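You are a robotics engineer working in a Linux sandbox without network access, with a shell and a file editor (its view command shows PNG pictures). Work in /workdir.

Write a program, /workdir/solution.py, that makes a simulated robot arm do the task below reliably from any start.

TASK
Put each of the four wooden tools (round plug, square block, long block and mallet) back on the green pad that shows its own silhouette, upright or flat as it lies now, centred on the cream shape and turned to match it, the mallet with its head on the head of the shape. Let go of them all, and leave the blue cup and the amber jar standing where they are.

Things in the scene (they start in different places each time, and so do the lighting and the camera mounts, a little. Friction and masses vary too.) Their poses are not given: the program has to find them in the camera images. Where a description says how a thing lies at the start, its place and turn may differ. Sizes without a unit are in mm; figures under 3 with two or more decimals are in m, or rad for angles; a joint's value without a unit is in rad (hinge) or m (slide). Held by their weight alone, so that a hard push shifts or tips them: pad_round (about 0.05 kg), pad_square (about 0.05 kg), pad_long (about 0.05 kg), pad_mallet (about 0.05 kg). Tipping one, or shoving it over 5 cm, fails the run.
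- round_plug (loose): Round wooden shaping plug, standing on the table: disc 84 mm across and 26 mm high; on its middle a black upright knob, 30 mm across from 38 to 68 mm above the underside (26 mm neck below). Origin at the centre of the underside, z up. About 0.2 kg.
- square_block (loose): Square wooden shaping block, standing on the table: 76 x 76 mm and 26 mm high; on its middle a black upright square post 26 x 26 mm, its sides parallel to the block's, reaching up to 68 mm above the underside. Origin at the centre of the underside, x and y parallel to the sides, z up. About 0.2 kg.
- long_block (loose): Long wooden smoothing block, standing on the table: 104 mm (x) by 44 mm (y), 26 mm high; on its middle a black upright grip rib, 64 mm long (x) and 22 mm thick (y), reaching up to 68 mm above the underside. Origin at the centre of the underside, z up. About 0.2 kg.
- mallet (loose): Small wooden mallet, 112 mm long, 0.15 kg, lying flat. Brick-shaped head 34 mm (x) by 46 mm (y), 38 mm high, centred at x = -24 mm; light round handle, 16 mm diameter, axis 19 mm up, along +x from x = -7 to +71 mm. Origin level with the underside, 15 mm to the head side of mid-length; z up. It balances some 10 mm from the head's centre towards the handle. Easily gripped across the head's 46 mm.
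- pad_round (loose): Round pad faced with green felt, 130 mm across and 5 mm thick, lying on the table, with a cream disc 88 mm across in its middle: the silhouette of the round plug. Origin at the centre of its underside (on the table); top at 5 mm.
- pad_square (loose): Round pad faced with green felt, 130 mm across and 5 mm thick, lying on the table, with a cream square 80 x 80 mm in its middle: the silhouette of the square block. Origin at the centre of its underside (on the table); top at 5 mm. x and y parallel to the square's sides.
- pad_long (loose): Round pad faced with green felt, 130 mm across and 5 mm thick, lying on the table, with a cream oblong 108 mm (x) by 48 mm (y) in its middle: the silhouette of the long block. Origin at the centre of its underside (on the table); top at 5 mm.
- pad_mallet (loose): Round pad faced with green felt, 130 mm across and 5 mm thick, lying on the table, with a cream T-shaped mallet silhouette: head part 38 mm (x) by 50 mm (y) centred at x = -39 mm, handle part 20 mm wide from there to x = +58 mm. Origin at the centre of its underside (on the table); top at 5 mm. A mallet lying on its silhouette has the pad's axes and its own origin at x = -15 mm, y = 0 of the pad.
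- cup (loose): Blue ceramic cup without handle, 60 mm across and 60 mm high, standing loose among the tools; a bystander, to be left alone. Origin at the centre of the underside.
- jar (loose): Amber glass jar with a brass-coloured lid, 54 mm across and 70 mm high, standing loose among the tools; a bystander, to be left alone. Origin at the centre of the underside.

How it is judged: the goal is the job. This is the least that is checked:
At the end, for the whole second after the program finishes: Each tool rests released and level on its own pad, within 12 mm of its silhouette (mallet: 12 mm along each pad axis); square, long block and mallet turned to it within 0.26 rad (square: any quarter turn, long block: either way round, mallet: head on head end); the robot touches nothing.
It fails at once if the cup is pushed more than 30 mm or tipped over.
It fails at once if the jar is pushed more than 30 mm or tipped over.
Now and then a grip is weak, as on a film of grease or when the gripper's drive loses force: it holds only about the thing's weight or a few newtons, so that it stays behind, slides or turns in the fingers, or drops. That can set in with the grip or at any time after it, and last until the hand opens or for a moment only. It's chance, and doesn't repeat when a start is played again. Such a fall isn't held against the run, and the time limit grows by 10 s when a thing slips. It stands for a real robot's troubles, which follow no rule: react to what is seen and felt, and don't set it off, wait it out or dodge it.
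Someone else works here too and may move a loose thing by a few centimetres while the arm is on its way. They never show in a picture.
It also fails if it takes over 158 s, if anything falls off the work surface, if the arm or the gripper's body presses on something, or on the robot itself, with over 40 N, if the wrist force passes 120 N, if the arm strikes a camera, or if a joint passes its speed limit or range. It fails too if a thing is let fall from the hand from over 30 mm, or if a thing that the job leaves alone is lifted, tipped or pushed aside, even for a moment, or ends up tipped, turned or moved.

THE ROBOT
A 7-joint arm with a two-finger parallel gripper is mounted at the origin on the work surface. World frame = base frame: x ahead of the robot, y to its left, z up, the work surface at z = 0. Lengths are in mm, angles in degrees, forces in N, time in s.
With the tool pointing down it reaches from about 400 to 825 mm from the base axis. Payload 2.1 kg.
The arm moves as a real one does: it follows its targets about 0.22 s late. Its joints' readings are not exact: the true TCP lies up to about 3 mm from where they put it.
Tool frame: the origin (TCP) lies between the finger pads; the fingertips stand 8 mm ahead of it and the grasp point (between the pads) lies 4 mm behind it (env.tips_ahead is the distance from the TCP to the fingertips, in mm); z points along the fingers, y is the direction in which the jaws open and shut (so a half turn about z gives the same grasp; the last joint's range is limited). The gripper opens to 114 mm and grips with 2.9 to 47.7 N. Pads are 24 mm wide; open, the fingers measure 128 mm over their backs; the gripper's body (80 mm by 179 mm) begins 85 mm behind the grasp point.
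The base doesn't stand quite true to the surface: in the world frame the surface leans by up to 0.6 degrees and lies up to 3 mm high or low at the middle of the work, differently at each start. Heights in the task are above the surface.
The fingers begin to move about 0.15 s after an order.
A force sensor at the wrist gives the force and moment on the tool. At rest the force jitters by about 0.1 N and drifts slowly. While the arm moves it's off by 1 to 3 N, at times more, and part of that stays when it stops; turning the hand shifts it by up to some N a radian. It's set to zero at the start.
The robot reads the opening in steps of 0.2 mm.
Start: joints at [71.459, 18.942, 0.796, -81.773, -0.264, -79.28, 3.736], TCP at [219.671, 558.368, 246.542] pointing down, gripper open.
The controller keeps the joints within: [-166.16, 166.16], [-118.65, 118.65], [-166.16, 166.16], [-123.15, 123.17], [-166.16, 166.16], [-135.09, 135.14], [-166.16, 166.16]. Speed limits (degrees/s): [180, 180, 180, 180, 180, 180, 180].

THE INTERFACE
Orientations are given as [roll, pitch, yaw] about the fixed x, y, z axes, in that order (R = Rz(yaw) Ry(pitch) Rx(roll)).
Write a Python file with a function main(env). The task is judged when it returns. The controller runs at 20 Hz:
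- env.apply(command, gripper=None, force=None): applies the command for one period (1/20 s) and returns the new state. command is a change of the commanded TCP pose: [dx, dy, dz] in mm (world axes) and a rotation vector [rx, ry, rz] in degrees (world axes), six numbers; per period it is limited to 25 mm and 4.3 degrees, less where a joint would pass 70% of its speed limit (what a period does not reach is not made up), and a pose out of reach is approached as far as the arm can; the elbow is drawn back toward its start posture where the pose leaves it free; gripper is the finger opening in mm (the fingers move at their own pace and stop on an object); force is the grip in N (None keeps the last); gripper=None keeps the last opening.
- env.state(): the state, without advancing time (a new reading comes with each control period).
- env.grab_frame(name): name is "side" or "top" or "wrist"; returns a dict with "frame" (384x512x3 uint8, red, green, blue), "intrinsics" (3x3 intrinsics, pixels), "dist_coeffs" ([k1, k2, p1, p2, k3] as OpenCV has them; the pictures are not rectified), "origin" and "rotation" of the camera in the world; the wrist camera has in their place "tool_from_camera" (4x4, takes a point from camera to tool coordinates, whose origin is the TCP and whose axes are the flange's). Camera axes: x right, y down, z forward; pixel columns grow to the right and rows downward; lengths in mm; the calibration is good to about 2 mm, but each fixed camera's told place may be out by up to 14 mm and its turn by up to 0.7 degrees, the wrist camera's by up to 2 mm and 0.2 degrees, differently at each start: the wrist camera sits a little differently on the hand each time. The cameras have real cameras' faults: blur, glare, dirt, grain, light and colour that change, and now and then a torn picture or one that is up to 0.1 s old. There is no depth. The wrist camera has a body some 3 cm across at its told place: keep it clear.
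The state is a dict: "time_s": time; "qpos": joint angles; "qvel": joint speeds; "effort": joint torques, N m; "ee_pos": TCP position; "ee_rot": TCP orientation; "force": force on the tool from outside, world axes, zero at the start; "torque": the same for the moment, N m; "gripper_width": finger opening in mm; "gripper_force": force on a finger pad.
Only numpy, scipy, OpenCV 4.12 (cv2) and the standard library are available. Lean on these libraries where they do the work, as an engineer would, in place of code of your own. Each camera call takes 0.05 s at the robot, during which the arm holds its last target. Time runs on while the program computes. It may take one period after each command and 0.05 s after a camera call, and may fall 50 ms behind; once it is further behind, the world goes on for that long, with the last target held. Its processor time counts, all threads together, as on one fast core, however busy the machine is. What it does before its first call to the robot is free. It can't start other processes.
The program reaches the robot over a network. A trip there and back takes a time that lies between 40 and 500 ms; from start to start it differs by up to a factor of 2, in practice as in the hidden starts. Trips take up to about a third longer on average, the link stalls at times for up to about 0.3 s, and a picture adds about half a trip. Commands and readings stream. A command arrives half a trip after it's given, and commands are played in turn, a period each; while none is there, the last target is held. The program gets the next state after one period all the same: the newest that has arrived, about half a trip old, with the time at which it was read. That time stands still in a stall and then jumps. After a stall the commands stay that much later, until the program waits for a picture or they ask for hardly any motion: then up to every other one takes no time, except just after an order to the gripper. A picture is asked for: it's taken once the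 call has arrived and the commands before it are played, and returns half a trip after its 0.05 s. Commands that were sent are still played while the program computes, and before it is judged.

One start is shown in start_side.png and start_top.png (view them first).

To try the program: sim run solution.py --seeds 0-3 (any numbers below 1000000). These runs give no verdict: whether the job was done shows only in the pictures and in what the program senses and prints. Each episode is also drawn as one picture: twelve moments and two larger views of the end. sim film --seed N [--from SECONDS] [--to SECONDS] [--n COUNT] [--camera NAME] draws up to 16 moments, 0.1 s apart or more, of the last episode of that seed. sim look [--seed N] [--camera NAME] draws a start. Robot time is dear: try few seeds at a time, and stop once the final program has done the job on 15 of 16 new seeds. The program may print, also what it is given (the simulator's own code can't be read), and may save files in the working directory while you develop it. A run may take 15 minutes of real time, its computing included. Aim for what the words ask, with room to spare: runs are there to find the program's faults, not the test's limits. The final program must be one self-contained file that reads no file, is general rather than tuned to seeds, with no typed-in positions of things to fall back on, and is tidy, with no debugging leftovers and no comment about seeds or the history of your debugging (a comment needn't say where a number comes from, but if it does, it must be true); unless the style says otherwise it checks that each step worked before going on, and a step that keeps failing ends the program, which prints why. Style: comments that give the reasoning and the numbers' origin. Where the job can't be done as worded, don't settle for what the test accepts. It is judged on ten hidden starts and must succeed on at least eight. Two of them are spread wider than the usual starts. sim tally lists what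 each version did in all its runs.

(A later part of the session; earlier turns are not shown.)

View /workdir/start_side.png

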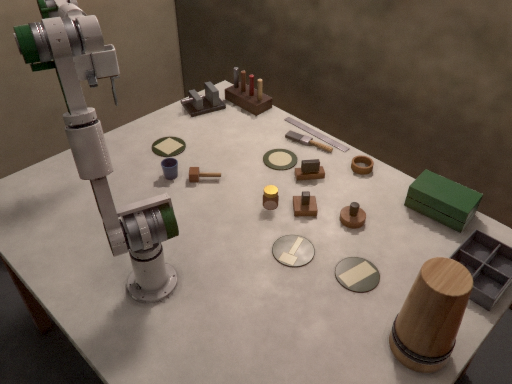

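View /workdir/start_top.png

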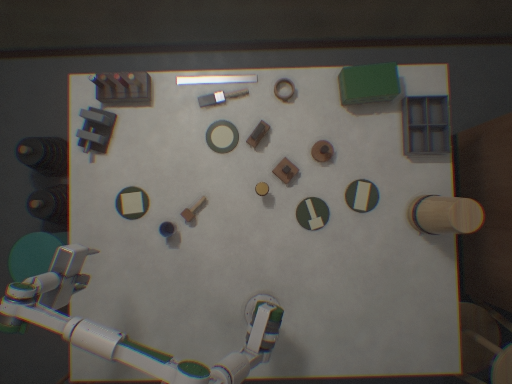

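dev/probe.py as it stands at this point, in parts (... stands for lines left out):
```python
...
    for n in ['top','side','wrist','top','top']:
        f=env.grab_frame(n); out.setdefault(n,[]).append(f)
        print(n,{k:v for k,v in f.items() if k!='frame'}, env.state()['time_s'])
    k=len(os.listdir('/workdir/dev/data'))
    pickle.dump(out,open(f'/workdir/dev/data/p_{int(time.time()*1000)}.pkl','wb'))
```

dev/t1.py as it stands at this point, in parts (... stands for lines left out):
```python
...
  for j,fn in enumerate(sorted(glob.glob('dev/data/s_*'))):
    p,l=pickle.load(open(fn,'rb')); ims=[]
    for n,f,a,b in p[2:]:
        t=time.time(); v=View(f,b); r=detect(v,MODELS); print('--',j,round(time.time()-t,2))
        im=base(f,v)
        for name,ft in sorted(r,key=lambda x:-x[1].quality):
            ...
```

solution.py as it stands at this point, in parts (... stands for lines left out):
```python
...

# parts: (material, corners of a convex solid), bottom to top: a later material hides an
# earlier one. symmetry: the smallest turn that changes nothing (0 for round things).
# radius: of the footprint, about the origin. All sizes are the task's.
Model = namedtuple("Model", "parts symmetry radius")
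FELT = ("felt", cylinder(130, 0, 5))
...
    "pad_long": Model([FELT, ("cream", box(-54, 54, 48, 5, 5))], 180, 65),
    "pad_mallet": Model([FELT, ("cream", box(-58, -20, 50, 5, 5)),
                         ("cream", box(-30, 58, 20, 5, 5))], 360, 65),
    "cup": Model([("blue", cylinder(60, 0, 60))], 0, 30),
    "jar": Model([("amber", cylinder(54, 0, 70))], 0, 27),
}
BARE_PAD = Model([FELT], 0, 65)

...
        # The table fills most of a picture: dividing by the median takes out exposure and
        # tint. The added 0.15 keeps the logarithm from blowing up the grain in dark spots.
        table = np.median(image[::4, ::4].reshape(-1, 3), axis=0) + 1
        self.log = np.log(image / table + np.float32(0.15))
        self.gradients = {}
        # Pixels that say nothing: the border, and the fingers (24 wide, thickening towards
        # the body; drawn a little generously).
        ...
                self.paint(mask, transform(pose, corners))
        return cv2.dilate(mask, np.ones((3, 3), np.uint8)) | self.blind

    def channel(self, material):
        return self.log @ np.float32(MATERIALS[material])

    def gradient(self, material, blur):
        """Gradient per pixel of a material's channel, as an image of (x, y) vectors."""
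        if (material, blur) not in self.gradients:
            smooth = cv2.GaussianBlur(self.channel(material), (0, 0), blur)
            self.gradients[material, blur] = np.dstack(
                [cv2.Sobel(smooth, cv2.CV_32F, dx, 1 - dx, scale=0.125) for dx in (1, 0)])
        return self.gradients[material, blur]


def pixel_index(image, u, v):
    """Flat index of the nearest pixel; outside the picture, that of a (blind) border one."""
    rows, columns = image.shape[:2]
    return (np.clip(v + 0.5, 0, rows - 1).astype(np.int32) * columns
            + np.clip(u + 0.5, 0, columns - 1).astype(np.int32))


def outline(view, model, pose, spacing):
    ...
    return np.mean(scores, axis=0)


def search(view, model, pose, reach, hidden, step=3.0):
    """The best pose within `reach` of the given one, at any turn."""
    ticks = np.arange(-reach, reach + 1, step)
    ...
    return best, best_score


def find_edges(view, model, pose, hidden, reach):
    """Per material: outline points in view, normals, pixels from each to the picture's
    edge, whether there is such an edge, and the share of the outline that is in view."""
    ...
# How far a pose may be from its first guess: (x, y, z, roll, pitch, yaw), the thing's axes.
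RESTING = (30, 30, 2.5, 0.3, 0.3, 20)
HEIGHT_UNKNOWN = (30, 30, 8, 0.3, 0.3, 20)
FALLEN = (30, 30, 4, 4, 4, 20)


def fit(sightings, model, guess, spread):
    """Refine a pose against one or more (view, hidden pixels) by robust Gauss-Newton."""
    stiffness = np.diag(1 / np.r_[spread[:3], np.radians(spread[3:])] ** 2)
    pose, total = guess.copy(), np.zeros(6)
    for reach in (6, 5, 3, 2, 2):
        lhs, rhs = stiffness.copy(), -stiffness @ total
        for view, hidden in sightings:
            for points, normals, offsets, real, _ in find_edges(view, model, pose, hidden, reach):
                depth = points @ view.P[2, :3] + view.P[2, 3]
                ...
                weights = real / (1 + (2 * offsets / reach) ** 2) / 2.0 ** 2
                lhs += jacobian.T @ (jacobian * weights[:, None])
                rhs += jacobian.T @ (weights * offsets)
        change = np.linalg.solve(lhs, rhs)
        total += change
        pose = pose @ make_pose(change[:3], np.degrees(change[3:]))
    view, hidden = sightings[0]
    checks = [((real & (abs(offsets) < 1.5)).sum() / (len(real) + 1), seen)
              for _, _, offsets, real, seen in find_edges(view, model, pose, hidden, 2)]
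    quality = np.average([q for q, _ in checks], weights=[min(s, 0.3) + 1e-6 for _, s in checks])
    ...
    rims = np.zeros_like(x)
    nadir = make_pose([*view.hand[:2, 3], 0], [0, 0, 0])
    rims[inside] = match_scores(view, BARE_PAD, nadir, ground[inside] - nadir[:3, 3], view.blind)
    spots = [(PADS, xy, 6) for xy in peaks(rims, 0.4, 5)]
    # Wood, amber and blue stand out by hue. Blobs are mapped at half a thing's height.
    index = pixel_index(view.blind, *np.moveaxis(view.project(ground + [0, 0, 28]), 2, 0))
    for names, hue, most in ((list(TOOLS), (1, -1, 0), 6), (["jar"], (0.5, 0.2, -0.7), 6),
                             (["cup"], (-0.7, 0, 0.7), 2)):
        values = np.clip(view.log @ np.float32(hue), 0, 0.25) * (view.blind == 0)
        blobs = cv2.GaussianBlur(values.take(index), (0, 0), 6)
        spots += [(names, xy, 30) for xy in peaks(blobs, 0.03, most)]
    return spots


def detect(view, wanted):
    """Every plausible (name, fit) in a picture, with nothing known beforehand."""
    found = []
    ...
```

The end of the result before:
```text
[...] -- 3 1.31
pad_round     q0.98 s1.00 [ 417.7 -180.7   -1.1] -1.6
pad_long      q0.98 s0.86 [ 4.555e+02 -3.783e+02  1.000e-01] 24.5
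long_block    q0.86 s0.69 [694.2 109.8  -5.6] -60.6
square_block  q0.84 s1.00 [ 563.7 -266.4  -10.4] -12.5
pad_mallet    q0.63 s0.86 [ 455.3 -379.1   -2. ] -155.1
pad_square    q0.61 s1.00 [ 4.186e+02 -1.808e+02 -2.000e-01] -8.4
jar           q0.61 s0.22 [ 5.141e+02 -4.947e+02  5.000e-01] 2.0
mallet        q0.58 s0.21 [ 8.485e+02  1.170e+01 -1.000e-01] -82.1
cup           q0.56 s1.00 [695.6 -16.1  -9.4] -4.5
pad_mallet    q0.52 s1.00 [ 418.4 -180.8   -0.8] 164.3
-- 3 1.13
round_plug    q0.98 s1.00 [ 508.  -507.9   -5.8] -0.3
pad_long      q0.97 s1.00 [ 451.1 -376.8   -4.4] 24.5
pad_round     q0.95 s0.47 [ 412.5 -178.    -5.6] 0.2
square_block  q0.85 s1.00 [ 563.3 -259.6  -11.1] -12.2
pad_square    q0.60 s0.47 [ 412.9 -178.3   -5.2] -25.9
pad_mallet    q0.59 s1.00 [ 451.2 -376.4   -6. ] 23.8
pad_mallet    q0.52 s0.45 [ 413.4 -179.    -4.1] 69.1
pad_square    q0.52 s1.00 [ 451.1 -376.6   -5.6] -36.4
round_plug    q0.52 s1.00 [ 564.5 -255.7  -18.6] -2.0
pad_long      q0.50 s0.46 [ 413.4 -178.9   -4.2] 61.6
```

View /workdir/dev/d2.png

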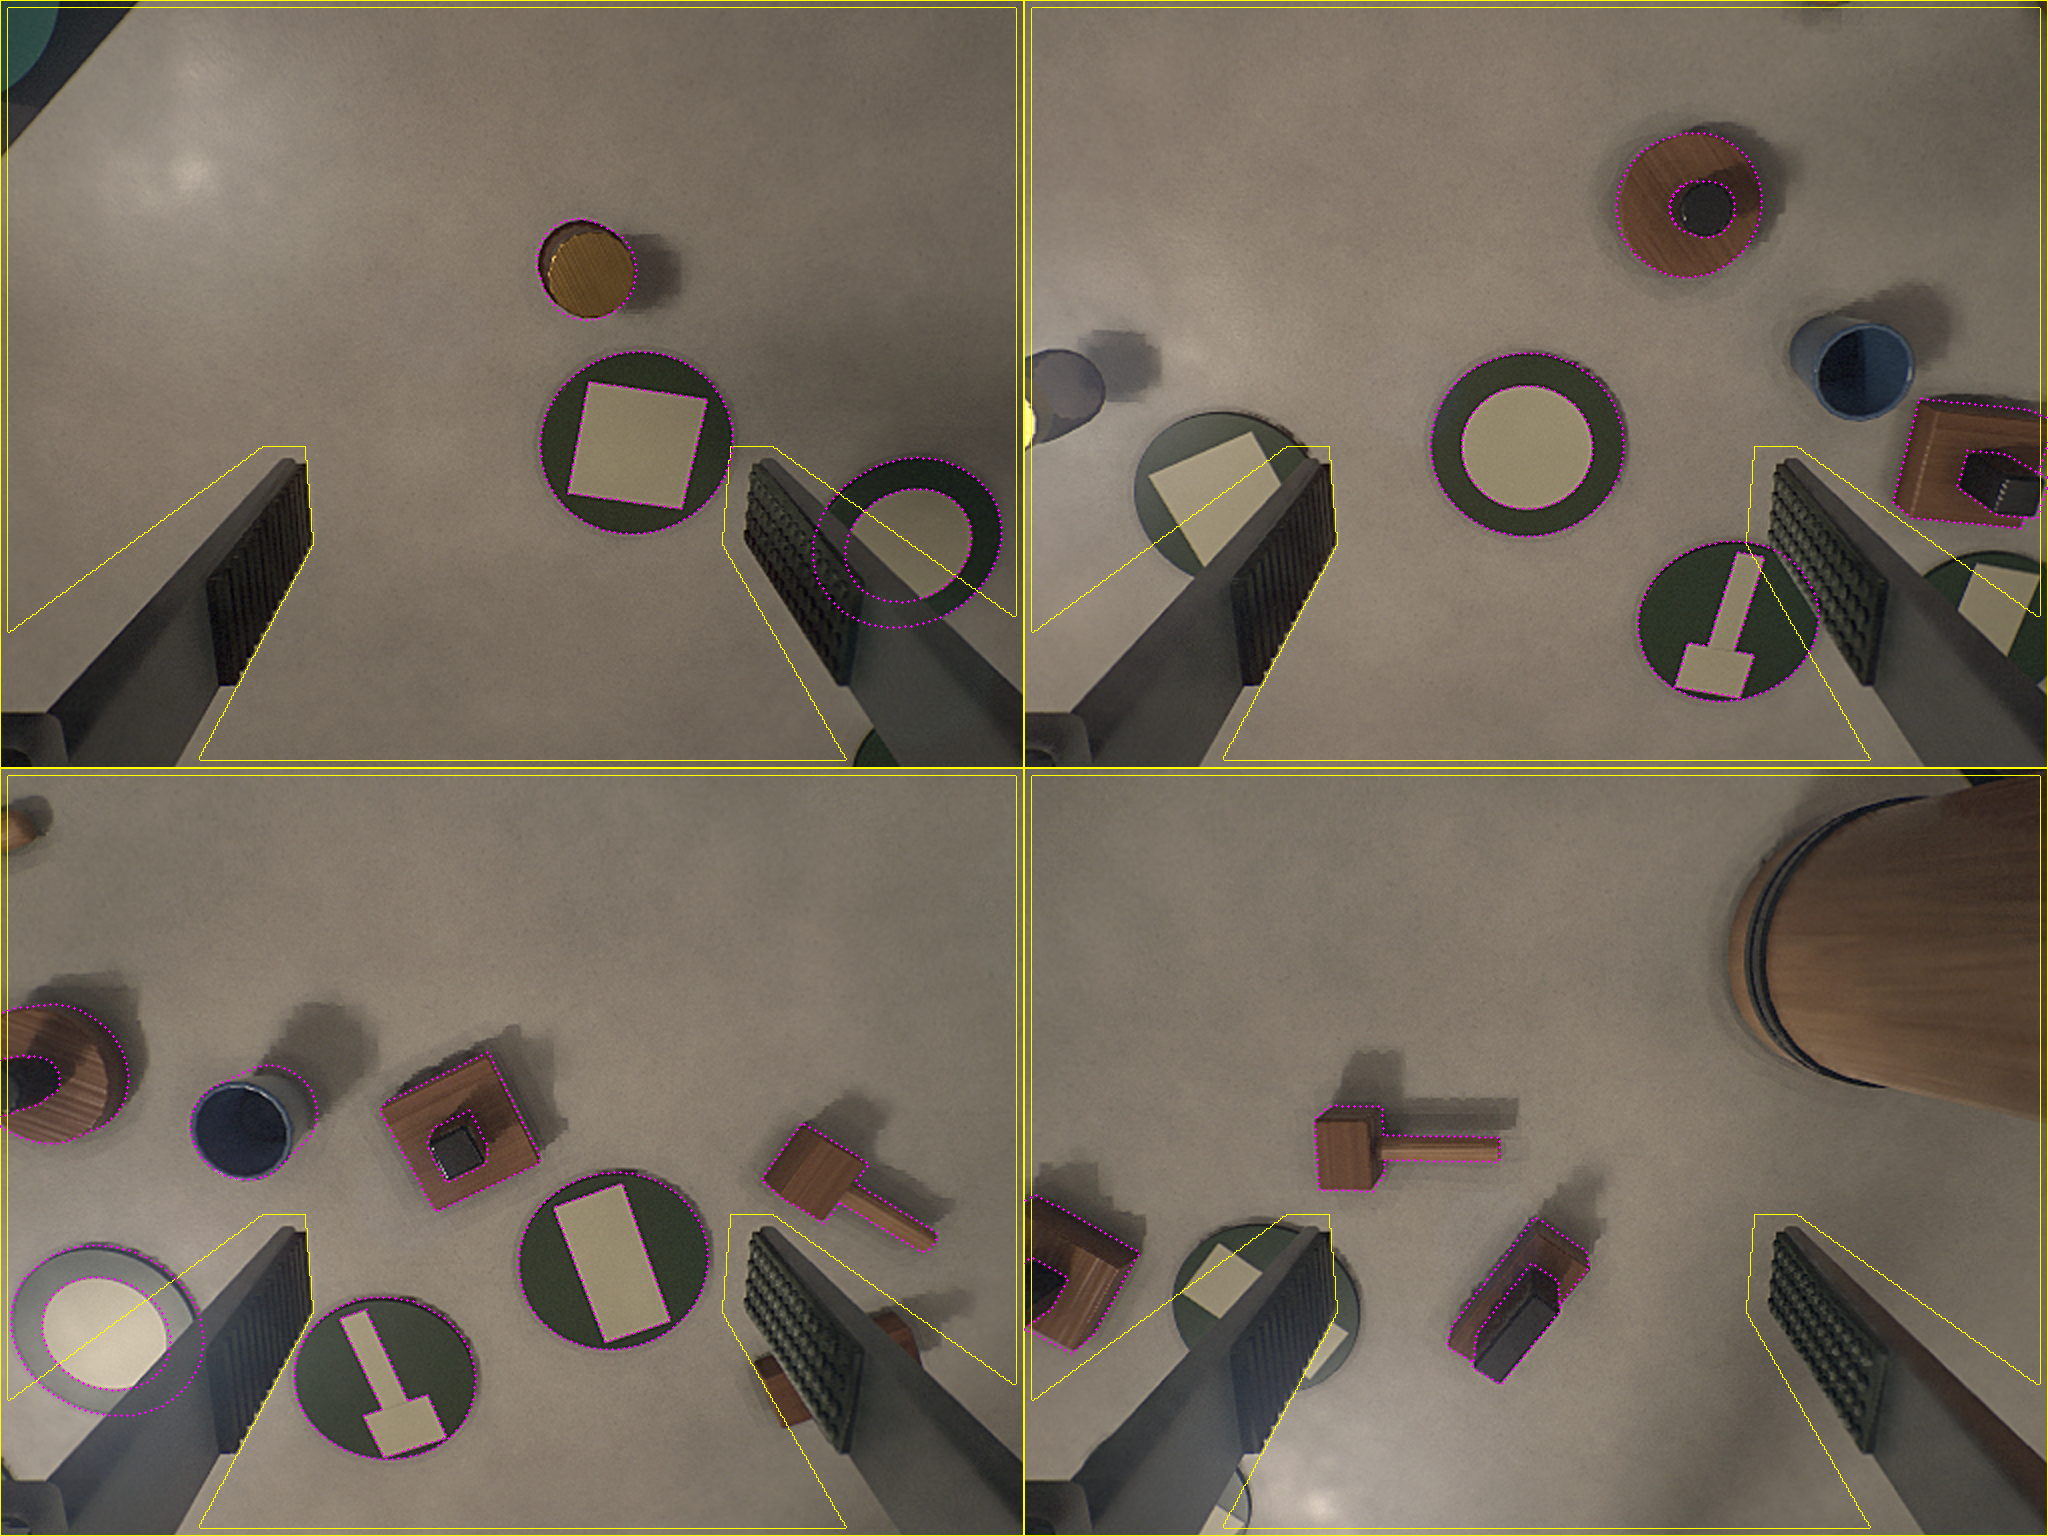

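```bash
cd /workdir; python3 - <<'E'
s=open('solution.py').read()
def rep(a,b):
    global s
    assert s.count(a)==1,a
    s=s.replace(a,b)
rep('''        self.log = np.log(image / table + np.float32(0.15))
''','''        self.image = image / table + np.float32(0.15)
''')
rep('''    def channel(self, material):
        return self.log @ np.float32(MATERIALS[material])

    def gradient(self, material, blur):
        """Gradient per pixel of a material's channel, as an image of (x, y) vectors."""
        if (material, blur) not in self.gradients:
            smooth = cv2.GaussianBlur(self.channel(material), (0, 0), blur)
            self.gradients[material, blur] = np.dstack(
                [cv2.Sobel(smooth, cv2.CV_32F, dx, 1 - dx, scale=0.125) for dx in (1, 0)])
        return self.gradients[material, blur]
''','''    def gradient(self, material, blur):
        """Gradient per pixel of a material's mix of log colours, as (x, y) vectors.

        It is taken as slope over neighbourhood mean: the slope of the logarithm itself
        peaks on an edge's dark side, which would make dark things look smaller and farther.
        """
        if (material, blur) not in self.gradients:
            smooth = cv2.GaussianBlur(self.image, (0, 0), blur)
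            mean = cv2.GaussianBlur(self.image, (0, 0), 3)
            mix = np.float32([MATERIALS[material]])
            self.gradients[material, blur] = np.dstack(
                [cv2.transform(cv2.Sobel(smooth, cv2.CV_32F, dx, 1 - dx, scale=0.125) / mean, mix)
                 for dx in (1, 0)])
        return self.gradients[material, blur]
''')
rep('''    "cup": Model([("blue", cylinder(60, 0, 60))], 0, 30),
    "jar": Model([("amber", cylinder(54, 0, 70))], 0, 27),
''','''    "cup": Model([("blue", np.vstack([cylinder(50, 0, 0), cylinder(60, 60, 60)]))], 0, 30),
    "jar": Model([("amber", np.vstack([cylinder(54, 0, 50), cylinder(48, 70, 70)]))], 0, 27),
''')
rep("All sizes are the task's.","Sizes are the task's, except for the cup's\n# foot and the jar's shoulder and lid, which are estimates from the pictures.")
a=s.index('def search(view'); b=s.index('def find_edges')
s=s[:a]+'''def search(view, model, poses, shifts, hidden):
    """The best of all the poses, each tried at all the shifts, and its score."""
    scores = np.array([match_scores(view, model, pose, shifts, hidden) for pose in poses])
    i, j = np.unravel_index(scores.argmax(), scores.shape)
    return make_pose(shifts[j], [0, 0, 0]) @ poses[i], scores[i, j]


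def search_table(view, model, pose, reach, hidden, step):
    """The best pose standing on the table within `reach` of the given one, at any turn."""
    ticks = np.arange(-(reach // step), reach // step + 1) * step
    shifts = np.array([[x, y, 0] for x in ticks for y in ticks if np.hypot(x, y) <= reach])
    # Half a 7.5 degree step moves the farthest corner 4 mm, which the fit takes up.
    yaws = yaw_of(pose) + np.arange(0, max(model.symmetry, 1), 7.5)
    return search(view, model, [make_pose(pose[:3, 3], [0, 0, y]) for y in yaws], shifts, hidden)


'''+s[b:]
rep('''FALLEN = (30, 30, 4, 4, 4, 20)
''','''FALLEN = (30, 30, 4, 3, 3, 20)     # It may have come down on the rim of a pad.
IN_HAND = (10, 3, 10, 1.5, 10, 5)  # In the hand's axes: the jaws fix y, roll and yaw.
# The right model reaches a quality of 0.8 to 1, a look-alike at the same spot about 0.6.
GOOD = 0.68
''')
rep('''def fit(sightings, model, guess, spread):
    """Refine a pose against one or more (view, hidden pixels) by robust Gauss-Newton."""''','''def fit(view, model, guess, hidden, spread):
    """Refine a pose against the picture's edges by robust Gauss-Newton steps."""''')
a=s.index('        for view, hidden in sightings:'); b=s.index('        change = np.linalg.solve')
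blk=s[a:b].split('\n')[1:]
s=s[:a]+'\n'.join(l[4:] for l in blk)+s[b:]
rep("    view, hidden = sightings[0]\n","")
rep("    for names, hue, most in","    log = np.log(view.image)\n    for names, hue, most in")
rep("view.log @ np","log @ np")
rep("peaks(rims, 0.4, 5)]","peaks(rims, 0.4, 5)]")
rep("(PADS, xy, 6)","(PADS, xy, 8)")
a=s.index('def detect(')
s=s[:a]+'''def evidence(found):
    """Quality, with what is out of view counted as in match_scores."""
    return found.quality * found.seen + 0.3 * (1 - found.seen)


def detect(view, wanted, taken):
    """Plausible (name, fit) pairs for the wanted names, away from the taken poses."""
    found, taken, wanted = [], list(taken), set(wanted)
    for names, xy, reach in candidates(view):
        start = make_pose([*xy, 0], [0, 0, 0])
        for name in names:
            if name not in wanted or any(distance(start, pose) < 40 for pose in taken):
                continue
            pose, score = search_table(view, MODELS[name], start, reach, view.blind, 4)
            if score > 0.35:
                result = fit(view, MODELS[name], pose, view.blind, HEIGHT_UNKNOWN)
                found.append((name, result))
                if evidence(result) > 0.85:  # Beyond doubt: spare the time for the rest.
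                    wanted.remove(name)
                    taken.append(result.pose)
    return found


def assign(found, floor):
    """Best evidence first, give each name one spot and each spot one name."""
    chosen = {}
    for name, result in sorted(found, key=lambda item: -evidence(item[1])):
        needed = floor - 0.15 if name in BYSTANDERS else floor  # Glossy, and roughly modelled.
        if (name not in chosen and evidence(result) > needed
                and all(distance(result.pose, other.pose) > 50 for other in chosen.values())):
            chosen[name] = result
    return chosen


def locate(view, name, guess, in_front=(), spread=RESTING):
    """Find a thing again near where it was; 60 covers someone moving it a few centimetres."""
    hidden = view.hidden_by(in_front)
    pose, _ = search_table(view, MODELS[name], guess, 60, hidden, 3)
    return fit(view, MODELS[name], pose, hidden, spread)


def locate_in_hand(view, name, expected):
    """Find a held tool, which may have slid or swung between the pads."""
    poses = [view.hand @ make_pose([0, 0, 0], [0, pitch, 0]) @ expected
             for pitch in range(-42, 43, 6)]
    slides = np.mgrid[-15:16:2.5, -2.5:3:2.5, -3:34:3].reshape(3, -1).T
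    pose, _ = search(view, MODELS[name], poses, slides @ view.hand[:3, :3].T, view.blind)
    # The spread is meant about the hand's axes; the square may be held a quarter turn round.
    quarter_turned = abs(expected[0, 0]) < 0.7
    spread = [IN_HAND[k] for k in (1, 0, 2, 4, 3, 5)] if quarter_turned else IN_HAND
    return fit(view, MODELS[name], pose, view.blind, spread)


# ------------------------------------------------------------------------------ motion

PERIOD = 0.05
FULLY_OPEN = 114.0
GRIP_FORCE = 25.0  # Some twelve times a tool's weight, yet it slides long before 120 N.
EMPTY = 10.0       # Jaws closer than this hold nothing: the thinnest part is 16 across.
MAX_TWIST = 156.0  # Hand yaw less bearing is about the last joint's angle (limit 166).
NEAR, FAR = 400.0, 800.0  # The reach, pointing down.


class Failure(Exception):
    """A step keeps failing; the message says which."""


class Arm:
    """Smooth moves of the downward-pointing hand. A place is (x, y, z, yaw)."""

    def __init__(self, env):
        self.env = env
        self.state = env.state()
        self.place = np.r_[0, 0, 0, bearing(self.state["ee_pos"])]
        self.adopt_reading()

    def adopt_reading(self):
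        """Commands are increments, so start afresh from the reading whenever at rest."""
        yaw = self.place[3] + wrap(self.state["ee_rot"][2] - self.place[3])
        self.place = np.r_[self.state["ee_pos"], yaw]
        self.rotation = Rotation.from_euler("xyz", self.state["ee_rot"], degrees=True)

    def step(self, place):
        rotation = Rotation.from_euler("xyz", [180, 0, place[3]], degrees=True)
        change = (rotation * self.rotation.inv()).as_rotvec(degrees=True)
        self.state = self.env.apply(np.r_[place[:3] - self.place[:3], change])
        self.place, self.rotation = np.array(place, float), rotation

    def hold(self, seconds, until=None):
        for _ in range(round(seconds / PERIOD)):
            self.step(self.place)
            if until and until():
                return True
        return False

    def follow(self, places, speed, ramp=0.4, stop=None):
        """Run through the places; returns True if `stop` cut the move short.

        Averaging a constant-speed path over `ramp` seconds eases its ends and corners.
        Turning is kept to 75 degrees/s, inside the controller's 4.3 per period.
        """
        path = np.vstack([self.place, places])
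        twist = path[:, 3] - bearing(path.T)
        times = np.max([np.linalg.norm(np.diff(path[:, :3], axis=0), axis=1) / speed,
                        abs(np.diff(path[:, 3])) / 75, abs(np.diff(twist)) / 90], axis=0)
        times = np.r_[0, np.cumsum(times + 1e-6)]
        ticks = np.arange(-ramp / 2, times[-1] + ramp / 2 + PERIOD, PERIOD)
        samples = np.column_stack([np.interp(ticks, times, column) for column in path.T])
        window = 2 * round(ramp / PERIOD / 2) + 1
        for place in ndimage.uniform_filter1d(samples, window, axis=0, mode="nearest")[1:]:
            self.step(place)
            if stop and stop():
                return True
        return False

    def at_height(self, z):
        return np.r_[self.place[:2], z, self.place[3]]

    def travel(self, goal):
        """Swing round the base with an empty hand, rising early and sinking late."""
        u = np.linspace(0, 1, 13)[1:, None]
        ends = [np.r_[np.hypot(*p[:2]), bearing(p), p[3]] for p in (self.place, goal)]
        radius, angle, yaw = (ends[0] + u * (ends[1] - ends[0])).T
        climb = goal[2] - self.place[2]
        z = self.place[2] + climb * (u ** 2 if climb < 0 else 1 - (1 - u) ** 2)
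        self.follow(np.column_stack([(radius * heading(angle)).T, z, yaw]), 400, ramp=0.5)

    def jaws(self, opening):
        self.state = self.env.apply(np.zeros(6), gripper=opening, force=GRIP_FORCE)

    def width(self):
        return self.state["gripper_width"]

    def is_empty(self):
        return self.width() < EMPTY

    def close(self):
        """Close the jaws and wait, by the readings' own clock, until they have stopped."""
        start = self.width()
        self.jaws(0)
        mark = self.state
        for _ in range(round(4 / PERIOD)):
            self.step(self.place)
            if abs(self.width() - mark["gripper_width"]) > 0.5 or self.width() > start - 5:
                mark = self.state
            elif self.state["time_s"] - mark["time_s"] > 0.2:
                return

    def open(self, opening):
        self.jaws(opening)
        if not self.hold(3, until=lambda: abs(self.width() - opening) < 6):
            raise Failure("the jaws do not reach the ordered opening")

    def look(self):
        """A wrist picture at rest. The arm lags 0.22 s and a picture may be 0.1 s old."""
        for wait in (0.45, 0.2, 0.4):
            self.hold(wait)
            shot = self.env.grab_frame("wrist")
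            self.state = self.env.state()
            if np.linalg.norm(self.state["ee_pos"] - self.place[:3]) < 6:
                break
        self.adopt_reading()
        return View(shot, self.state)

    def pushed_up(self, force):
        """A test for an upward force on the hand that exceeds the present one by `force`."""
        base = self.state["force"][2]
        return lambda: self.state["force"][2] - base > force

    def touch_down(self, z, doubt):
        """Lower the held tool until it is felt to land; `z` is good to within `doubt`.

        Feeling a contact and stopping takes up to 0.8 s over the network, so the last
        stretch is crept. The 5 N is clear of the sensor's error in motion.
        """
        felt = self.follow([self.at_height(z + doubt)], 110, stop=self.pushed_up(8))
        if not felt:
            landed = self.pushed_up(5)
            felt = (self.follow([self.at_height(z - 7)], 4 + doubt / 3, ramp=0.1, stop=landed)
                    or self.hold(0.6, until=landed))
        if felt:  # Take back what was commanded beyond the contact.
            self.follow([self.at_height(self.state["ee_pos"][2])], 100, ramp=0.1)
        return felt


class Router:
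    """Routes for a carried tool that keep it from passing over anything it could fall on."""

    def __init__(self, poses):
        x, y = np.mgrid[0:FAR:10, -FAR:FAR:10]
        usable = (np.hypot(x, y) >= NEAR) & (np.hypot(x, y) <= FAR)
        self.nodes = np.column_stack([x[usable], y[usable]])
        number = np.full(x.shape, -1)
        number[usable] = np.arange(len(self.nodes))
        number = np.pad(number, 2, constant_values=-1)
        pairs = np.vstack([np.column_stack([number.ravel(), np.roll(number, hop, (0, 1)).ravel()])
                           for hop in ((1, 0), (0, 1), (1, 1), (1, -1),
                                       (2, 1), (1, 2), (2, -1), (1, -2))])
        self.pairs = pairs[(pairs >= 0).all(axis=1)].T
        self.lengths = np.linalg.norm(np.subtract(*self.nodes[self.pairs]), axis=1)
        # Unmodelled clutter, some of it tall, stands round the work. Only the area between
        # the base and the things that were found is taken to be free of it.
        hull = ConvexHull([[0, 0]] + [pose[:2, 3] for pose in poses]).equations
        outside = (self.nodes @ hull[:, :2].T + hull[:, 2]).max(axis=1)
        self.base_cost = 1 + (np.maximum(outside, 0) / 8) ** 2

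    def nearest(self, xy):
        return np.linalg.norm(self.nodes - xy, axis=1).argmin()

    def route(self, start, goals, handicaps, hazard):
        """Cheapest way to any of the goals. hazard(points) is an added cost per mm."""
        cost = self.base_cost + hazard(self.nodes)
        weights = self.lengths * cost[self.pairs].mean(axis=0)
        graph = sparse.csr_matrix((weights, tuple(self.pairs)), (len(cost),) * 2)
        total, previous = dijkstra(graph, False, self.nearest(start), return_predecessors=True)
        ends = [self.nearest(goal) for goal in goals]
        # The hand waits at the goal for a picture, which weighs like 150 mm of travel.
        astray = np.linalg.norm(self.nodes[ends] - goals, axis=1)
        chain = [ends[np.argmin(total[ends] + 150 * cost[ends] + handicaps + 20 * astray)]]
        while previous[chain[-1]] >= 0:
            chain.append(previous[chain[-1]])
        points = np.vstack([start, self.nodes[chain[::-1]]])
        smooth = ndimage.gaussian_filter1d(points, 1.5, axis=0, mode="nearest")
        return np.vstack([start, smooth[1:-1], points[-1]])


# ----------------------------------------------------------------------------- the job

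TIME_LIMIT = 158.0
HOVER = 115.0      # TCP height for close looks: the tips pass 37 above the tallest thing.
OVERVIEW = 270.0   # TCP height from which some 500 by 400 of the table is in view.
LOW, HIGH = 40.0, 100.0  # A carried tool's underside: over pads only, or over anything.
ROOM = 40.0        # Sideways clearance needed for carrying low.
SEATED = (4.0, 4.0)  # mm and degrees: about a third of what is allowed.
MAX_TRIES = 6      # Grips per tool.


class Job:
    def __init__(self, env):
        self.arm = Arm(env)
        self.poses = {}           # Where each thing was last seen.
        self.plane = np.zeros(3)  # Table height = plane . (x, y, 1).
        self.router = None
        self.fallen = set()       # Tools that got away and have to be searched for.
        self.tries = dict.fromkeys(TOOLS, 0)

    def say(self, text):
        print(f"{self.arm.state['time_s']:6.1f} s  {text}")

    def table(self, xy):
        return self.plane @ [xy[0], xy[1], 1]

    def time_left(self):
        return TIME_LIMIT - self.arm.state["time_s"]

    def above(self, xy, height, yaw):
        """The place at a height over a point of the table, drawn in to where the arm reaches."""
        xy = np.clip(np.hypot(*xy), NEAR - 20, FAR + 25) * heading(bearing(xy))
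        return np.r_[xy, self.table(xy) + height, yaw]

    # ---- finding things

    def sweep(self, wanted, radius, bearings):
        """Look over the table from on high and return the best fits for the wanted names."""
        found = []
        for angle in bearings:
            self.arm.travel(np.r_[radius * heading(angle), 370, angle])
            sure = {name: f.pose for name, f in assign(found, 0.85).items() if evidence(f) > 0.85}
            known = [pose for name, pose in self.poses.items() if name in TOOLS or name in BYSTANDERS
                     if name not in wanted]
            found += detect(self.arm.look(), set(wanted) - set(sure), [*sure.values(), *known])
        return found

    def survey(self):
        """Find everything. Views 25 degrees apart show each spot clear of the fingers once."""
        found = self.sweep(MODELS, 640, (50, 25, 0, -25, -50))
        if len(assign(found, GOOD)) < len(MODELS):
            # Glare or a torn picture may have hidden something: other viewpoints cure both.
            found += self.sweep(MODELS, 560, (-55, -33, -11, 11, 33, 55))
        chosen = assign(found, GOOD - 0.1)
        missing = [name for name in [*TOOLS, *PADS] if name not in chosen]
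        if missing:
            raise Failure(f"cannot find {', '.join(missing)}")
        # The pads' apparent size gives the table's height to about 2 mm. The three added
        # rows hold the plane to what is known of it: within 0.6 degrees and 3 mm of z = 0.
        spots = np.array([chosen[name].pose[:3, 3] for name in PADS])
        middle = spots[:, :2].mean(axis=0)
        rows = np.vstack([np.column_stack([spots[:, :2], np.ones(4)]) / 2,
                          [1 / 0.006, 0, 0], [0, 1 / 0.006, 0], np.r_[middle, 1] / 4])
        self.plane = np.linalg.lstsq(rows, np.r_[spots[:, 2] / 2, 0, 0, 0], rcond=None)[0]
        for name, result in chosen.items():
            self.poses[name] = self.upright(result.pose)
        self.router = Router(self.poses.values())
        self.say(f"found {', '.join(chosen)}")

    def upright(self, pose, lift=0.0):
        """The pose stood level on the table, or `lift` above it."""
        return make_pose([*pose[:2, 3], self.table(pose[:2, 3]) + lift], [0, 0, yaw_of(pose)])

    def expected(self, name):
        """Where a tool should be seen: as last time, on the table or on a pad."""
        pose = self.poses[name]
        on_pad = any(distance(pose, self.poses[pad]) < 60 for pad in PADS)
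        return self.upright(pose, PAD_TOP * on_pad)

    def standing(self, but):
        return [name for name in self.poses if name not in PADS and name != but]

    def see_tool(self, view, name):
        result = locate(view, name, self.expected(name),
                        spread=FALLEN if name in self.fallen else RESTING)
        if result.quality < GOOD or result.seen < 0.5:
            return False
        self.poses[name] = result.pose
        return True

    def see_pad(self, view, name, tool_pose):
        """Update a tool's pad from a picture in which the tool may hide part of it."""
        pad = TOOLS[name].pad
        result = locate(view, pad, self.upright(self.poses[pad]), [(MODELS[name], tool_pose)])
        if result.quality < GOOD or result.seen < 0.25:
            return False
        self.poses[pad] = result.pose
        return True

    def see_neighbours(self, view, name, in_front=()):
        """Keep the map of obstacles current: someone may have moved one."""
        hidden = view.hidden_by(in_front)
        for other in self.standing(but=name):
            model, pose = MODELS[other], self.expected(other)
            if distance(pose, view.camera) > 220:
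                continue
            there = fit(view, model, pose, hidden, RESTING)
            if there.seen > 0.6 and there.quality < 0.5:
                moved = locate(view, other, pose, in_front)
                if evidence(moved) > GOOD:
                    self.poses[other] = moved.pose

    def search_for(self, name):
        """Find a tool that is not where it was: near the hand first, then anywhere."""
        taken = [self.poses[other] for other in self.standing(but=name)]
        xy = self.poses[name][:2, 3]
        self.arm.travel(self.above(xy, OVERVIEW, bearing(xy)))
        chosen = assign(detect(self.arm.look(), [name], taken), GOOD)
        if not chosen:
            chosen = assign(self.sweep([name], 600, (-50, -25, 0, 25, 50)), GOOD - 0.1)
        if not chosen:
            raise Failure(f"cannot find {name} standing anywhere; it may have fallen over")
        self.poses[name] = chosen[name].pose

    def inspect(self, name):
        """Hover over a tool and measure it, and its pad too if it lies on it."""
        arm = self.arm
        for attempt in range(4):
            if attempt == 2:
                self.search_for(name)
            xy = transform(self.poses[name], TOOLS[name].grip)[:2]
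            if attempt % 2:  # A new viewpoint shifts the glare and widens the view.
                arm.travel(self.above(xy, HOVER + 60, arm.place[3]))
            elif np.linalg.norm(arm.place[:2] - xy) > 15 or attempt:
                arm.travel(self.above(xy, HOVER, self.choose_yaws(name)[0]))
            view = arm.look()
            if not self.see_tool(view, name):
                continue
            pose = self.poses[name]
            if distance(pose, self.poses[TOOLS[name].pad]) < 60:
                # If the pad can't be made out round the tool, its last sighting stands.
                self.see_pad(view, name, pose)
            self.see_neighbours(view, name, [(MODELS[name], pose)])
            return
        raise Failure(f"cannot make out {name} from close by")

    def seat(self, name):
        """The pose a tool is to have."""
        tool = TOOLS[name]
        return self.poses[tool.pad] @ make_pose([tool.seat, 0, PAD_TOP], [0, 0, 0])

    def error(self, name):
        """How far a tool is from its seat, in mm and degrees."""
        pose, seat, symmetry = self.poses[name], self.seat(name), MODELS[name].symmetry
        angle = abs(wrap(yaw_of(pose) - yaw_of(seat), symmetry)) if symmetry else 0.0
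        return distance(pose, seat), angle

    def is_seated(self, name):
        return np.all(np.less(self.error(name), SEATED))

    # ---- choosing the grip

    def finger_room(self, name, yaw, opening):
        """Gap between the fingers, lowered round a tool, and the nearest other thing."""
        centre = transform(self.poses[name], TOOLS[name].grip)[:2]
        fingers = centre + np.outer([-1, 1], heading(yaw + 90)) * (opening / 2 + 4)
        return self.clearance(fingers, name).min() - 14

    def clearance(self, points, but):
        """Distance from each point to the footprint of the nearest standing thing."""
        return np.min([np.linalg.norm(points - self.poses[name][:2, 3], axis=1)
                       - MODELS[name].radius for name in self.standing(but)], axis=0)

    def choose_yaws(self, name):
        """Hand yaws for the pick and for the place, with little twist and room for the fingers.

        A mallet that points the wrong way can need more twist than the wrist has. It is
        then set down turned as far as it goes, and a second grip finishes the turn.
        """
        pose, seat, symmetry = self.poses[name], self.seat(name), MODELS[name].symmetry
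        here, there = bearing(pose[:3, 3]), bearing(seat[:3, 3])
        options = []
        for grip in np.arange(0, 360, min(symmetry, 180) or 15):
            pick = wrap(yaw_of(pose) + grip - here)
            place = wrap(yaw_of(seat) + grip - there, symmetry) if symmetry else 0.0
            if abs(pick) <= MAX_TWIST:
                cramped = max(15 - self.finger_room(name, here + pick, TOOLS[name].opening), 0)
                cost = abs(pick) + abs(place) + 10 * cramped + 1000 * (abs(place) > MAX_TWIST)
                options.append((cost, here + pick, there + np.clip(place, -MAX_TWIST, MAX_TWIST)))
        return min(options)[1:]

    # ---- moving a tool

    def grip(self, name):
        """Close the hand on a tool just inspected. Returns its pose in the hand, or None."""
        arm, tool = self.arm, TOOLS[name]
        for _ in range(3):
            yaw = self.choose_yaws(name)[0]
            if not MODELS[name].symmetry:  # A round tool's yaw is ours to define.
                self.poses[name] = self.poses[name] @ turn(yaw - yaw_of(self.poses[name]))
            target = np.r_[transform(self.poses[name], tool.grip), yaw]
            hover = self.above(target[:2], HOVER, yaw)
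            if (np.linalg.norm(hover[:3] - arm.place[:3]) < 15 and abs(yaw - arm.place[3]) < 20):
                break
            # The hand has far to go yet, so the last look is taken after that.
            arm.travel(hover)
            self.inspect(name)
        else:
            return None
        # Wide jaws forgive a late shift of the tool; they close in only for neighbours.
        opening = next((w for w in (FULLY_OPEN, 100, 88) if self.finger_room(name, yaw, w) > 15),
                       tool.opening)
        if opening < FULLY_OPEN:
            arm.open(opening)
        blocked = arm.pushed_up(10)
        arm.follow([np.r_[target[:2], hover[2] - 12, yaw], target], 110, stop=blocked)
        if blocked() or arm.hold(0.2, until=blocked):
            self.say(f"{name}: the fingers met something on the way down")
            self.withdraw()
            return None
        arm.close()
        if abs(arm.width() - tool.width) > 4:
            self.say(f"{name}: the jaws stopped at {arm.width():.0f} instead of {tool.width}")
            arm.open(opening)
            self.withdraw()
            return None
        hand = make_pose(arm.state["ee_pos"], arm.state["ee_rot"])
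        held = np.linalg.inv(hand) @ self.poses[name]
        held[1, 3] = 0  # The jaws have centred it.
        return held

    def withdraw(self):
        """Straight up with an empty hand; the jaws open fully once clear of everything."""
        self.arm.follow([self.arm.at_height(self.table(self.arm.place) + HOVER)], 180)
        self.arm.jaws(FULLY_OPEN)

    def see_held(self, view, name, held):
        """The tool's pose in the hand as the picture shows it, and whether it does."""
        result = locate_in_hand(view, name, held)
        if result.quality < GOOD:
            return held, False
        return np.linalg.inv(view.hand) @ result.pose, True

    @staticmethod
    def overhang(name, held):
        """How far the held tool's lowest corner is below the TCP."""
        return max(transform(held, corners)[:, 2].max() for _, corners in MODELS[name].parts)

    def note_held(self, name, held):
        self.poses[name] = make_pose(self.arm.state["ee_pos"], self.arm.state["ee_rot"]) @ held

    def put_down(self, name, held, surface, sure):
        """Lower the tool onto a surface at the given height, let go and withdraw."""
        # A tool that could not be seen in the hand may have slid by the pads' whole length.
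        if not self.arm.touch_down(surface + self.overhang(name, held), 5 if sure else 30):
            self.say(f"{name}: no landing felt, the grip may be weak")
        self.note_held(name, held)
        self.arm.open(TOOLS[name].opening)
        self.withdraw()

    def lost(self, name, held):
        self.say(f"{name} slipped out of the hand")
        self.note_held(name, held)
        self.fallen.add(name)
        self.arm.follow([self.arm.at_height(self.table(self.arm.place) + HOVER + 30)], 180)
        self.arm.jaws(FULLY_OPEN)
        self.search_for(name)

    def plan_carry(self, name, yaw):
        """A route to a spot beside the pad, from which the tool doesn't hide it, and a height."""
        radius = MODELS[name].radius
        centre = self.poses[TOOLS[name].pad][:2, 3]
        pads = np.array([self.poses[pad][:2, 3] for pad in PADS if pad != TOOLS[name].pad])

        def hazard(points):
            crowding = np.maximum(ROOM + 10 + radius - self.clearance(points, name), 0)
            over_pad = np.linalg.norm(points[:, None] - pads, axis=2).min(axis=1) < 65 + radius
            return (crowding / 20) ** 2 + 0.5 * over_pad

        # The camera sits ahead of the hand, so stopping short of the pad is best.
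        angles = np.arange(-90, 91, 15)
        goals = centre - 65 * heading(yaw + angles).T
        route = self.router.route(self.arm.place[:2], goals, 2.0 * abs(angles), hazard)
        swept = np.vstack([route, np.linspace(route[-1], centre, 8)])
        extent = radius + np.hypot(*TOOLS[name].grip[:2])
        roomy = self.clearance(swept, name).min() > extent + ROOM
        return route, LOW if roomy and all(b in self.poses for b in BYSTANDERS) else HIGH

    def transfer(self, name):
        """One try at taking a tool to its pad. It always ends with the hand open and clear."""
        arm = self.arm
        held = self.grip(name)
        if held is None:
            return
        self.fallen.discard(name)
        origin, yaw = self.poses[name], self.choose_yaws(name)[1]
        route, height = self.plan_carry(name, yaw)
        gripped = self.overhang(name, held)

        arm.follow([arm.at_height(self.table(arm.place) + height + gripped)], 130)
        view = arm.look()
        if arm.is_empty():
            return self.lost(name, held)
        held, sure = self.see_held(view, name, held)
        if self.overhang(name, held) > gripped + 8:
            self.say(f"{name} has slid in the fingers: setting it down for a new grip")
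            return self.put_down(name, held, origin[2, 3], sure)

        along = np.r_[0, np.cumsum(np.linalg.norm(np.diff(route, axis=0), axis=1) + 1e-6)]
        places = np.column_stack([route, [self.table(xy) + height + gripped for xy in route],
                                  np.interp(along, [0, along[-1]], [arm.place[3], yaw])])
        if arm.follow(places, 260, ramp=0.6, stop=arm.is_empty):
            return self.lost(name, held)

        for attempt in range(2):
            if attempt:
                arm.follow([arm.at_height(arm.place[2] + 50)], 130)
            view = arm.look()
            if arm.is_empty():
                return self.lost(name, held)
            held, sure = self.see_held(view, name, held)
            if self.see_pad(view, name, view.hand @ held):
                break
        else:
            self.say(f"{TOOLS[name].pad} is unclear: going by its last sighting")

        # Tool and pad come from one picture, so the camera's own error largely cancels.
        seat, symmetry = self.seat(name), MODELS[name].symmetry
        yaw = arm.place[3]
        if symmetry:
            yaw += wrap(yaw_of(seat) - yaw_of(view.hand @ held), symmetry)
        there = bearing(seat[:3, 3])
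        yaw = there + np.clip(wrap(yaw - there), -MAX_TWIST - 3, MAX_TWIST + 3)
        offset = transform(make_pose([0, 0, 0], [180, 0, yaw]), held[:3, 3])
        if arm.follow([np.r_[seat[:2, 3] - offset[:2], arm.place[2], yaw]], 160, stop=arm.is_empty):
            return self.lost(name, held)
        self.put_down(name, held, seat[2, 3], sure)

    # ---- the whole

    def work_on(self, name):
        """Move a tool until it is seen on its pad; returns whether it is seated exactly."""
        self.inspect(name)
        while not self.is_seated(name):
            if self.tries[name] == MAX_TRIES:
                raise Failure(f"{name} is still not in place after {MAX_TRIES} tries")
            if self.time_left() < 12:
                raise Failure(f"no time left to put {name} in place")
            self.tries[name] += 1
            self.transfer(name)
            self.inspect(name)
            if self.error(name)[0] < 30:
                break  # Touching up can wait until every tool has had its turn.
        self.say("{} lies {:.1f} mm and {:.1f} degrees from its silhouette".format(
            name, *self.error(name)))
        return self.is_seated(name)

    def disturbed(self, names):
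        """Those of the seated tools that, seen from above once more, no longer look it."""
        doubtful, names = [], list(names)
        while names and self.time_left() > 25:
            first = self.closest(names)
            group = [n for n in names if distance(self.poses[n], self.poses[first]) < 200]
            xy = np.mean([self.poses[n][:2, 3] for n in group], axis=0)
            self.arm.travel(self.above(xy - 40 * heading(bearing(xy)), OVERVIEW, bearing(xy)))
            view = self.arm.look()
            for name in group:
                names.remove(name)
                if not (self.see_tool(view, name) and self.see_pad(view, name, self.poses[name])
                        and self.is_seated(name)):
                    doubtful.append(name)
        return doubtful

    def closest(self, names):
        return min(names, key=lambda n: np.linalg.norm(self.poses[n][:2, 3] - self.arm.place[:2]))

    def finish(self, names):
        """Seat all the named tools; returns the one handled last."""
        waiting, last = list(names), None
        while waiting:
            fewest = min(self.tries[name] for name in waiting)
            last = self.closest([name for name in waiting if self.tries[name] == fewest])
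            if self.work_on(last):
                waiting.remove(last)
        return last

    def run(self):
        self.arm.jaws(FULLY_OPEN)
        self.survey()
        last = self.finish(TOOLS)
        self.finish(self.disturbed(name for name in TOOLS if name != last))
        self.say("all four tools are on their pads")


def main(env):
    job = Job(env)
    try:
        job.run()
    except Failure as failure:
        job.say(f"stopped: {failure}")
'''
open('solution.py','w').write(s)
E
sed -i 's/detect(v,MODELS)/detect(v,MODELS,[])/' dev/t1.py; python3 dev/t1.py | grep -v "q0.5" | head -80
cat > dev/mk.py <<'E'
# builds dev/run.py: the solution plus logging hooks
s=open('/workdir/solution.py').read()
s+='''

import pickle, time as _t
_L={'shots':[],'fits':[],'steps':[]}
_vi=View.__init__
def _v(self,shot,state):
    _vi(self,shot,state); self.k=len(_L['shots']); _L['shots'].append((shot,state))
View.__init__=_v
_f=fit
def fit(view,model,guess,hidden,spread):
    r=_f(view,model,guess,hidden,spread)
    _L['fits'].append((view.k,[n for n in MODELS if MODELS[n] is model][0],tuple(r),tuple(spread)))
    return r
_s=Arm.step
def _st(self,p):
    _s(self,p); _L['steps'].append((self.place,self.state))
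Arm.step=_st
_pc=Job.plan_carry
def _p(self,n,y):
    r=_pc(self,n,y); _L.setdefault('routes',[]).append((n,r,dict(self.poses)))
    self.say(f'  [carry {n} h={r[1]} twist {self.arm.place[3]-bearing(self.arm.place):.0f}->{y-bearing(r[0][-1]):.0f} w={self.arm.width():.1f}]'); return r
Job.plan_carry=_p
_td=Arm.touch_down
def _d(self,z,doubt):
    r=_td(self,z,doubt); print(f'            [touch {r} dz={self.state["ee_pos"][2]-z:.1f} doubt {doubt}]'); return r
Arm.touch_down=_d
def _mv(fn,key):
    def g(self,view,name,*a):
        k=key(name); old=self.poses[k]; r=fn(self,view,name,*a)
        if not r: self.say(f'  [{k} unclear {_L["fits"][-1][2][1]:.2f} {_L["fits"][-1][2][2]:.2f} view {view.k}]')
        elif distance(old,self.poses[k])>10: self.say(f'  [{k} moved {distance(old,self.poses[k]):.0f} view {view.k}]')
        return r
    return g
Job.see_tool=_mv(Job.see_tool,lambda n:n); Job.see_pad=_mv(Job.see_pad,lambda n:TOOLS[n].pad)
_m=main
def main(env):
    try: _m(env)
    finally:
        fn=f'/workdir/dev/data/r_{int(_t.time()*1000)%10**9}.pkl'; print(fn)
        pickle.dump(_L,open(fn,'wb'))
'''
open('/workdir/dev/run.py','w').write(s)
E
cat > dev/show.py <<'E'
import sys; sys.path.insert(0,'/workdir'); sys.path.insert(0,'/workdir/dev')
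from t1 import *
L=pickle.load(open(sys.argv[1],'rb')); ks=eval(sys.argv[2]); ims=[]; K=int(sys.argv[3]) if len(sys.argv)>3 else 1
for k in ks:
    if k>=len(L['shots']): break
    f,s=L['shots'][k]; v=View(f,s); im=base(f,v,K)
    for kk,n,(pose,q,se),sp in L['fits']:
        if kk==k and q>.55 and se>.2:
            for mat,(p,_) in outline(v,MODELS[n],pose,4).items():
                for u in v.project(p): cv2.circle(im,tuple(np.rint((u+.5)*K-.5).astype(int)),K-1,(255,0,255) if q>GOOD else (0,255,255),-1)
            print(k,round(s['time_s'],1),n,f'q{q:.2f} s{se:.2f}',np.round(pose[:3,3],1),round(yaw_of(pose),1),'tilt',round(tilt_of(pose),1), 'held',np.round((np.linalg.inv(v.hand)@pose)[:3,3],1) if sp[2]==10 else '')
    cv2.putText(im,f'{k} t={s["time_s"]:.1f}',(8,24),0,.7,(255,255,255),2); ims.append(im)
c=4//K
while len(ims)%c: ims.append(ims[0]*0)
cv2.imwrite('dev/m.png',np.vstack([np.hstack(ims[i:i+c]) for i in range(0,len(ims),c)])[...,::-1])
E
python3 dev/mk.py; sim run dev/run.py --seeds 0
```

```text
-- 0 1.81
jar           q0.98 s1.00 [504.6 415.7  -5.6] 0.5
round_plug    q0.98 s1.00 [347.9 230.6  -7. ] 1.9
long_block    q0.65 s0.54 [529.4 162.1  -5.2] -67.0
-- 0 1.41
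pad_long      q0.98 s1.00 [661.9 -24.7   0. ] 38.9
pad_square    q0.97 s1.00 [645.1 181.4   3.6] 12.2
round_plug    q0.96 s0.90 [339.6 235.9  -8. ] -0.4
pad_mallet    q0.95 s1.00 [422.6 112.5   0.7] -3.7
jar           q0.93 s0.85 [497.1 421.3  -4.6] 0.8
long_block    q0.90 s1.00 [524.1 165.4  -4.7] -66.7
mallet        q0.80 s0.80 [ 575.2 -127.3  -10.7] 136.2
-- 0 1.6
pad_round     q0.98 s0.69 [ 429.9 -387.5   -1.1] 1.4
pad_long      q0.97 s1.00 [658.8 -24.7   2.8] 39.0
mallet        q0.93 s1.00 [ 573.5 -119.7   -3.1] 136.9
square_block  q0.87 s0.81 [ 356.8 -259.9   -8. ] 9.3
jar           q0.76 s0.46 [811.1 -90.4   1. ] -0.5
cup           q0.75 s1.00 [ 483.2 -162.8   -6.2] -0.9
long_block    q0.63 s0.55 [530.7 148.8  -0.8] -66.3
pad_square    q0.61 s0.67 [ 429.6 -388.    -2.3] 37.3
-- 0 0.96
pad_round     q0.98 s1.00 [ 427.7 -386.3    2. ] -0.7
mallet        q0.94 s0.55 [ 572.6 -114.    -3.5] 138.2
square_block  q0.90 s1.00 [ 356.9 -252.9   -8. ] 8.8
-- 1 0.8
pad_square    q0.97 s1.00 [477.5 456.    2.5] 0.1
pad_mallet    q0.95 s0.73 [442.2 276.2   3.2] -6.0
mallet        q0.93 s1.00 [316.1 337.5  -3.3] -49.2
pad_round     q0.64 s1.00 [477.7 455.9   1.2] 1.4
pad_long      q0.64 s0.72 [442.3 276.2   2.9] -5.7
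-- 1 1.39
cup           q0.98 s1.00 [635.6 184.   -6.8] -0.1
pad_square    q0.94 s0.64 [474.1 454.6   1.7] -0.3
pad_mallet    q0.93 s0.64 [440.5 274.2   4.8] -6.3
long_block    q0.92 s1.00 [661.9  -6.5  -7.2] 84.9
square_block  q0.84 s1.00 [565.2  76.9  -9.4] -7.4
-- 1 1.24
jar           q0.98 s1.00 [ 579.5 -206.7  -11.1] 2.0
pad_long      q0.97 s1.00 [ 542.6 -405.     1.6] 29.7
round_plug    q0.96 s1.00 [472.2 -75.1  -4.9] 2.5
pad_round     q0.93 s0.92 [ 456.1 -224.8    6.1] 3.8
square_block  q0.83 s0.75 [563.3  83.2  -7.7] -7.5
long_block    q0.80 s1.00 [658.2  -1.1  -8.9] 85.1
mallet        q0.60 s0.62 [559.6  66.7  -2.5] 170.3
-- 1 0.98
pad_long      q0.97 s1.00 [ 539.2 -403.6    1.5] 29.7
jar           q0.90 s0.92 [ 581.6 -195.8  -11.8] 3.8
-- 2 0.85
pad_square    q0.98 s0.98 [425.  341.5  -3.6] 39.4
jar           q0.98 s1.00 [476.7 459.3 -12.8] 1.2
pad_round     q0.97 s0.49 [519.7 156.3  -1.6] -1.2
pad_round     q0.66 s0.98 [424.8 340.8  -5.4] -1.9
-- 2 0.84
pad_round     q0.98 s1.00 [518.1 152.1  -1.5] -0.8
pad_mallet    q0.98 s0.83 [426.5 -25.4  -1.9] 4.2
round_plug    q0.93 s1.00 [697.6 100.8 -10.1] 1.6
cup           q0.89 s1.00 [634.8 -23.  -12.1] -0.3
square_block  q0.82 s0.84 [ 590.2 -138.7   -7.6] 9.8
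pad_long      q0.61 s0.78 [427.1 -25.2  -1. ] 3.3
-- 2 1.33
pad_long      q0.97 s1.00 [ 466.6 -206.5   -0.9] 4.6
round_plug    q0.94 s0.64 [694.2 102.7  -5.6] 5.6
pad_mallet    q0.93 s1.00 [423.7 -26.9  -0.9] 4.1
pad_round     q0.93 s0.49 [516.6 144.1   4.7] 0.8
mallet        q0.93 s1.00 [ 480.5 -363.5   -7.2] -136.7
square_block  q0.81 s1.00 [ 584.  -133.4  -14.4] 10.0
cup           q0.77 s1.00 [633.3 -20.8  -3.1] 2.5
pad_square    q0.66 s0.49 [516.9 145.6   2.7] -24.3
-- 2 1.03
mallet        q0.89 s1.00 [ 479.6 -357.9   -7.3] -137.1
long_block    q0.86 s1.00 [ 345.3 -336.2   -5.9] -81.2
square_block  q0.85 s0.53 [ 584.7 -131.4   -5.9] 10.5
-- 3 1.04
pad_mallet    q0.94 s0.83 [391.1 269.7  -4.5] -8.1
jar           q0.93 s1.00 [326.7 379.4 -14.4] -0.6
mallet        q0.79 s1.00 [610.3 288.4  -8.8] -155.2
pad_long      q0.61 s0.81 [391.  269.8  -4.8] -7.6
-- 3 1.27
pad_mallet    q0.97 s0.56 [387.2 267.4  -7. ] -8.0
seed 0: ran (101.23 s, 1.79 s of it while the program computed)
  peaks (forces smoothed over 0.04 s; joint_speed as a share of its limit): {'wrist_N': 7.32, 'joint_speed': 0.4}
  printed:
      10.6 s  found pad_square, pad_long, jar, pad_mallet, mallet, round_plug, pad_round, square_block, long_block, cup
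      15.6 s    [carry square_block h=100.0 twist 45->2 w=25.9]
                [touch True dz=-4.7 doubt 5]
      28.4 s  square_block lies 0.4 mm and 0.3 degrees from its silhouette
      34.1 s    [carry long_block h=100.0 twist -85->36 w=21.9]
      36.1 s  long_block has slid in the fingers: setting it down for a new grip
                [touch False dz=-6.8 doubt 5]
      40.0 s  long_block: no landing felt, the grip may be weak
      42.7 s    [long_block moved 12 view 11]
      45.7 s    [carry long_block h=100.0 twist -85->36 w=21.9]
      47.6 s  long_block has slid in the fingers: setting it down for a new grip
                [touch False dz=-6.8 doubt 5]
      51.5 s  long_block: no landing felt, the grip may be weak
      57.3 s    [carry long_block h=100.0 twist -85->36 w=21.9]
      59.2 s  long_block has slid in the fingers: setting it down for a new grip
                [touch False dz=-6.8 doubt 5]
      63.1 s  long_block: no landing felt, the grip may be weak
      68.6 s    [carry long_block h=100.0 twist -84->36 w=21.9]
      70.6 s  long_block has slid in the fingers: setting it down for a new grip
                [touch False dz=-6.8 doubt 5]
      74.4 s  long_block: no landing felt, the grip may be weak
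      79.9 s    [carry long_block h=100.0 twist -84->36 w=21.9]
      81.8 s  long_block has slid in the fingers: setting it down for a new grip
                [touch False dz=-6.8 doubt 5]
      85.8 s  long_block: no landing felt, the grip may be weak
      91.2 s    [carry long_block h=100.0 twist -84->36 w=21.9]
      93.2 s  long_block has slid in the fingers: setting it down for a new grip
                [touch False dz=-6.7 doubt 5]
      97.1 s  long_block: no landing felt, the grip may be weak
      99.7 s  stopped: long_block is still not in place after 6 tries
    /workdir/dev/data/r_224429675.pkl
seed 0 drawn, picture: /workdir/pics/film_6_0.png
1 run
```

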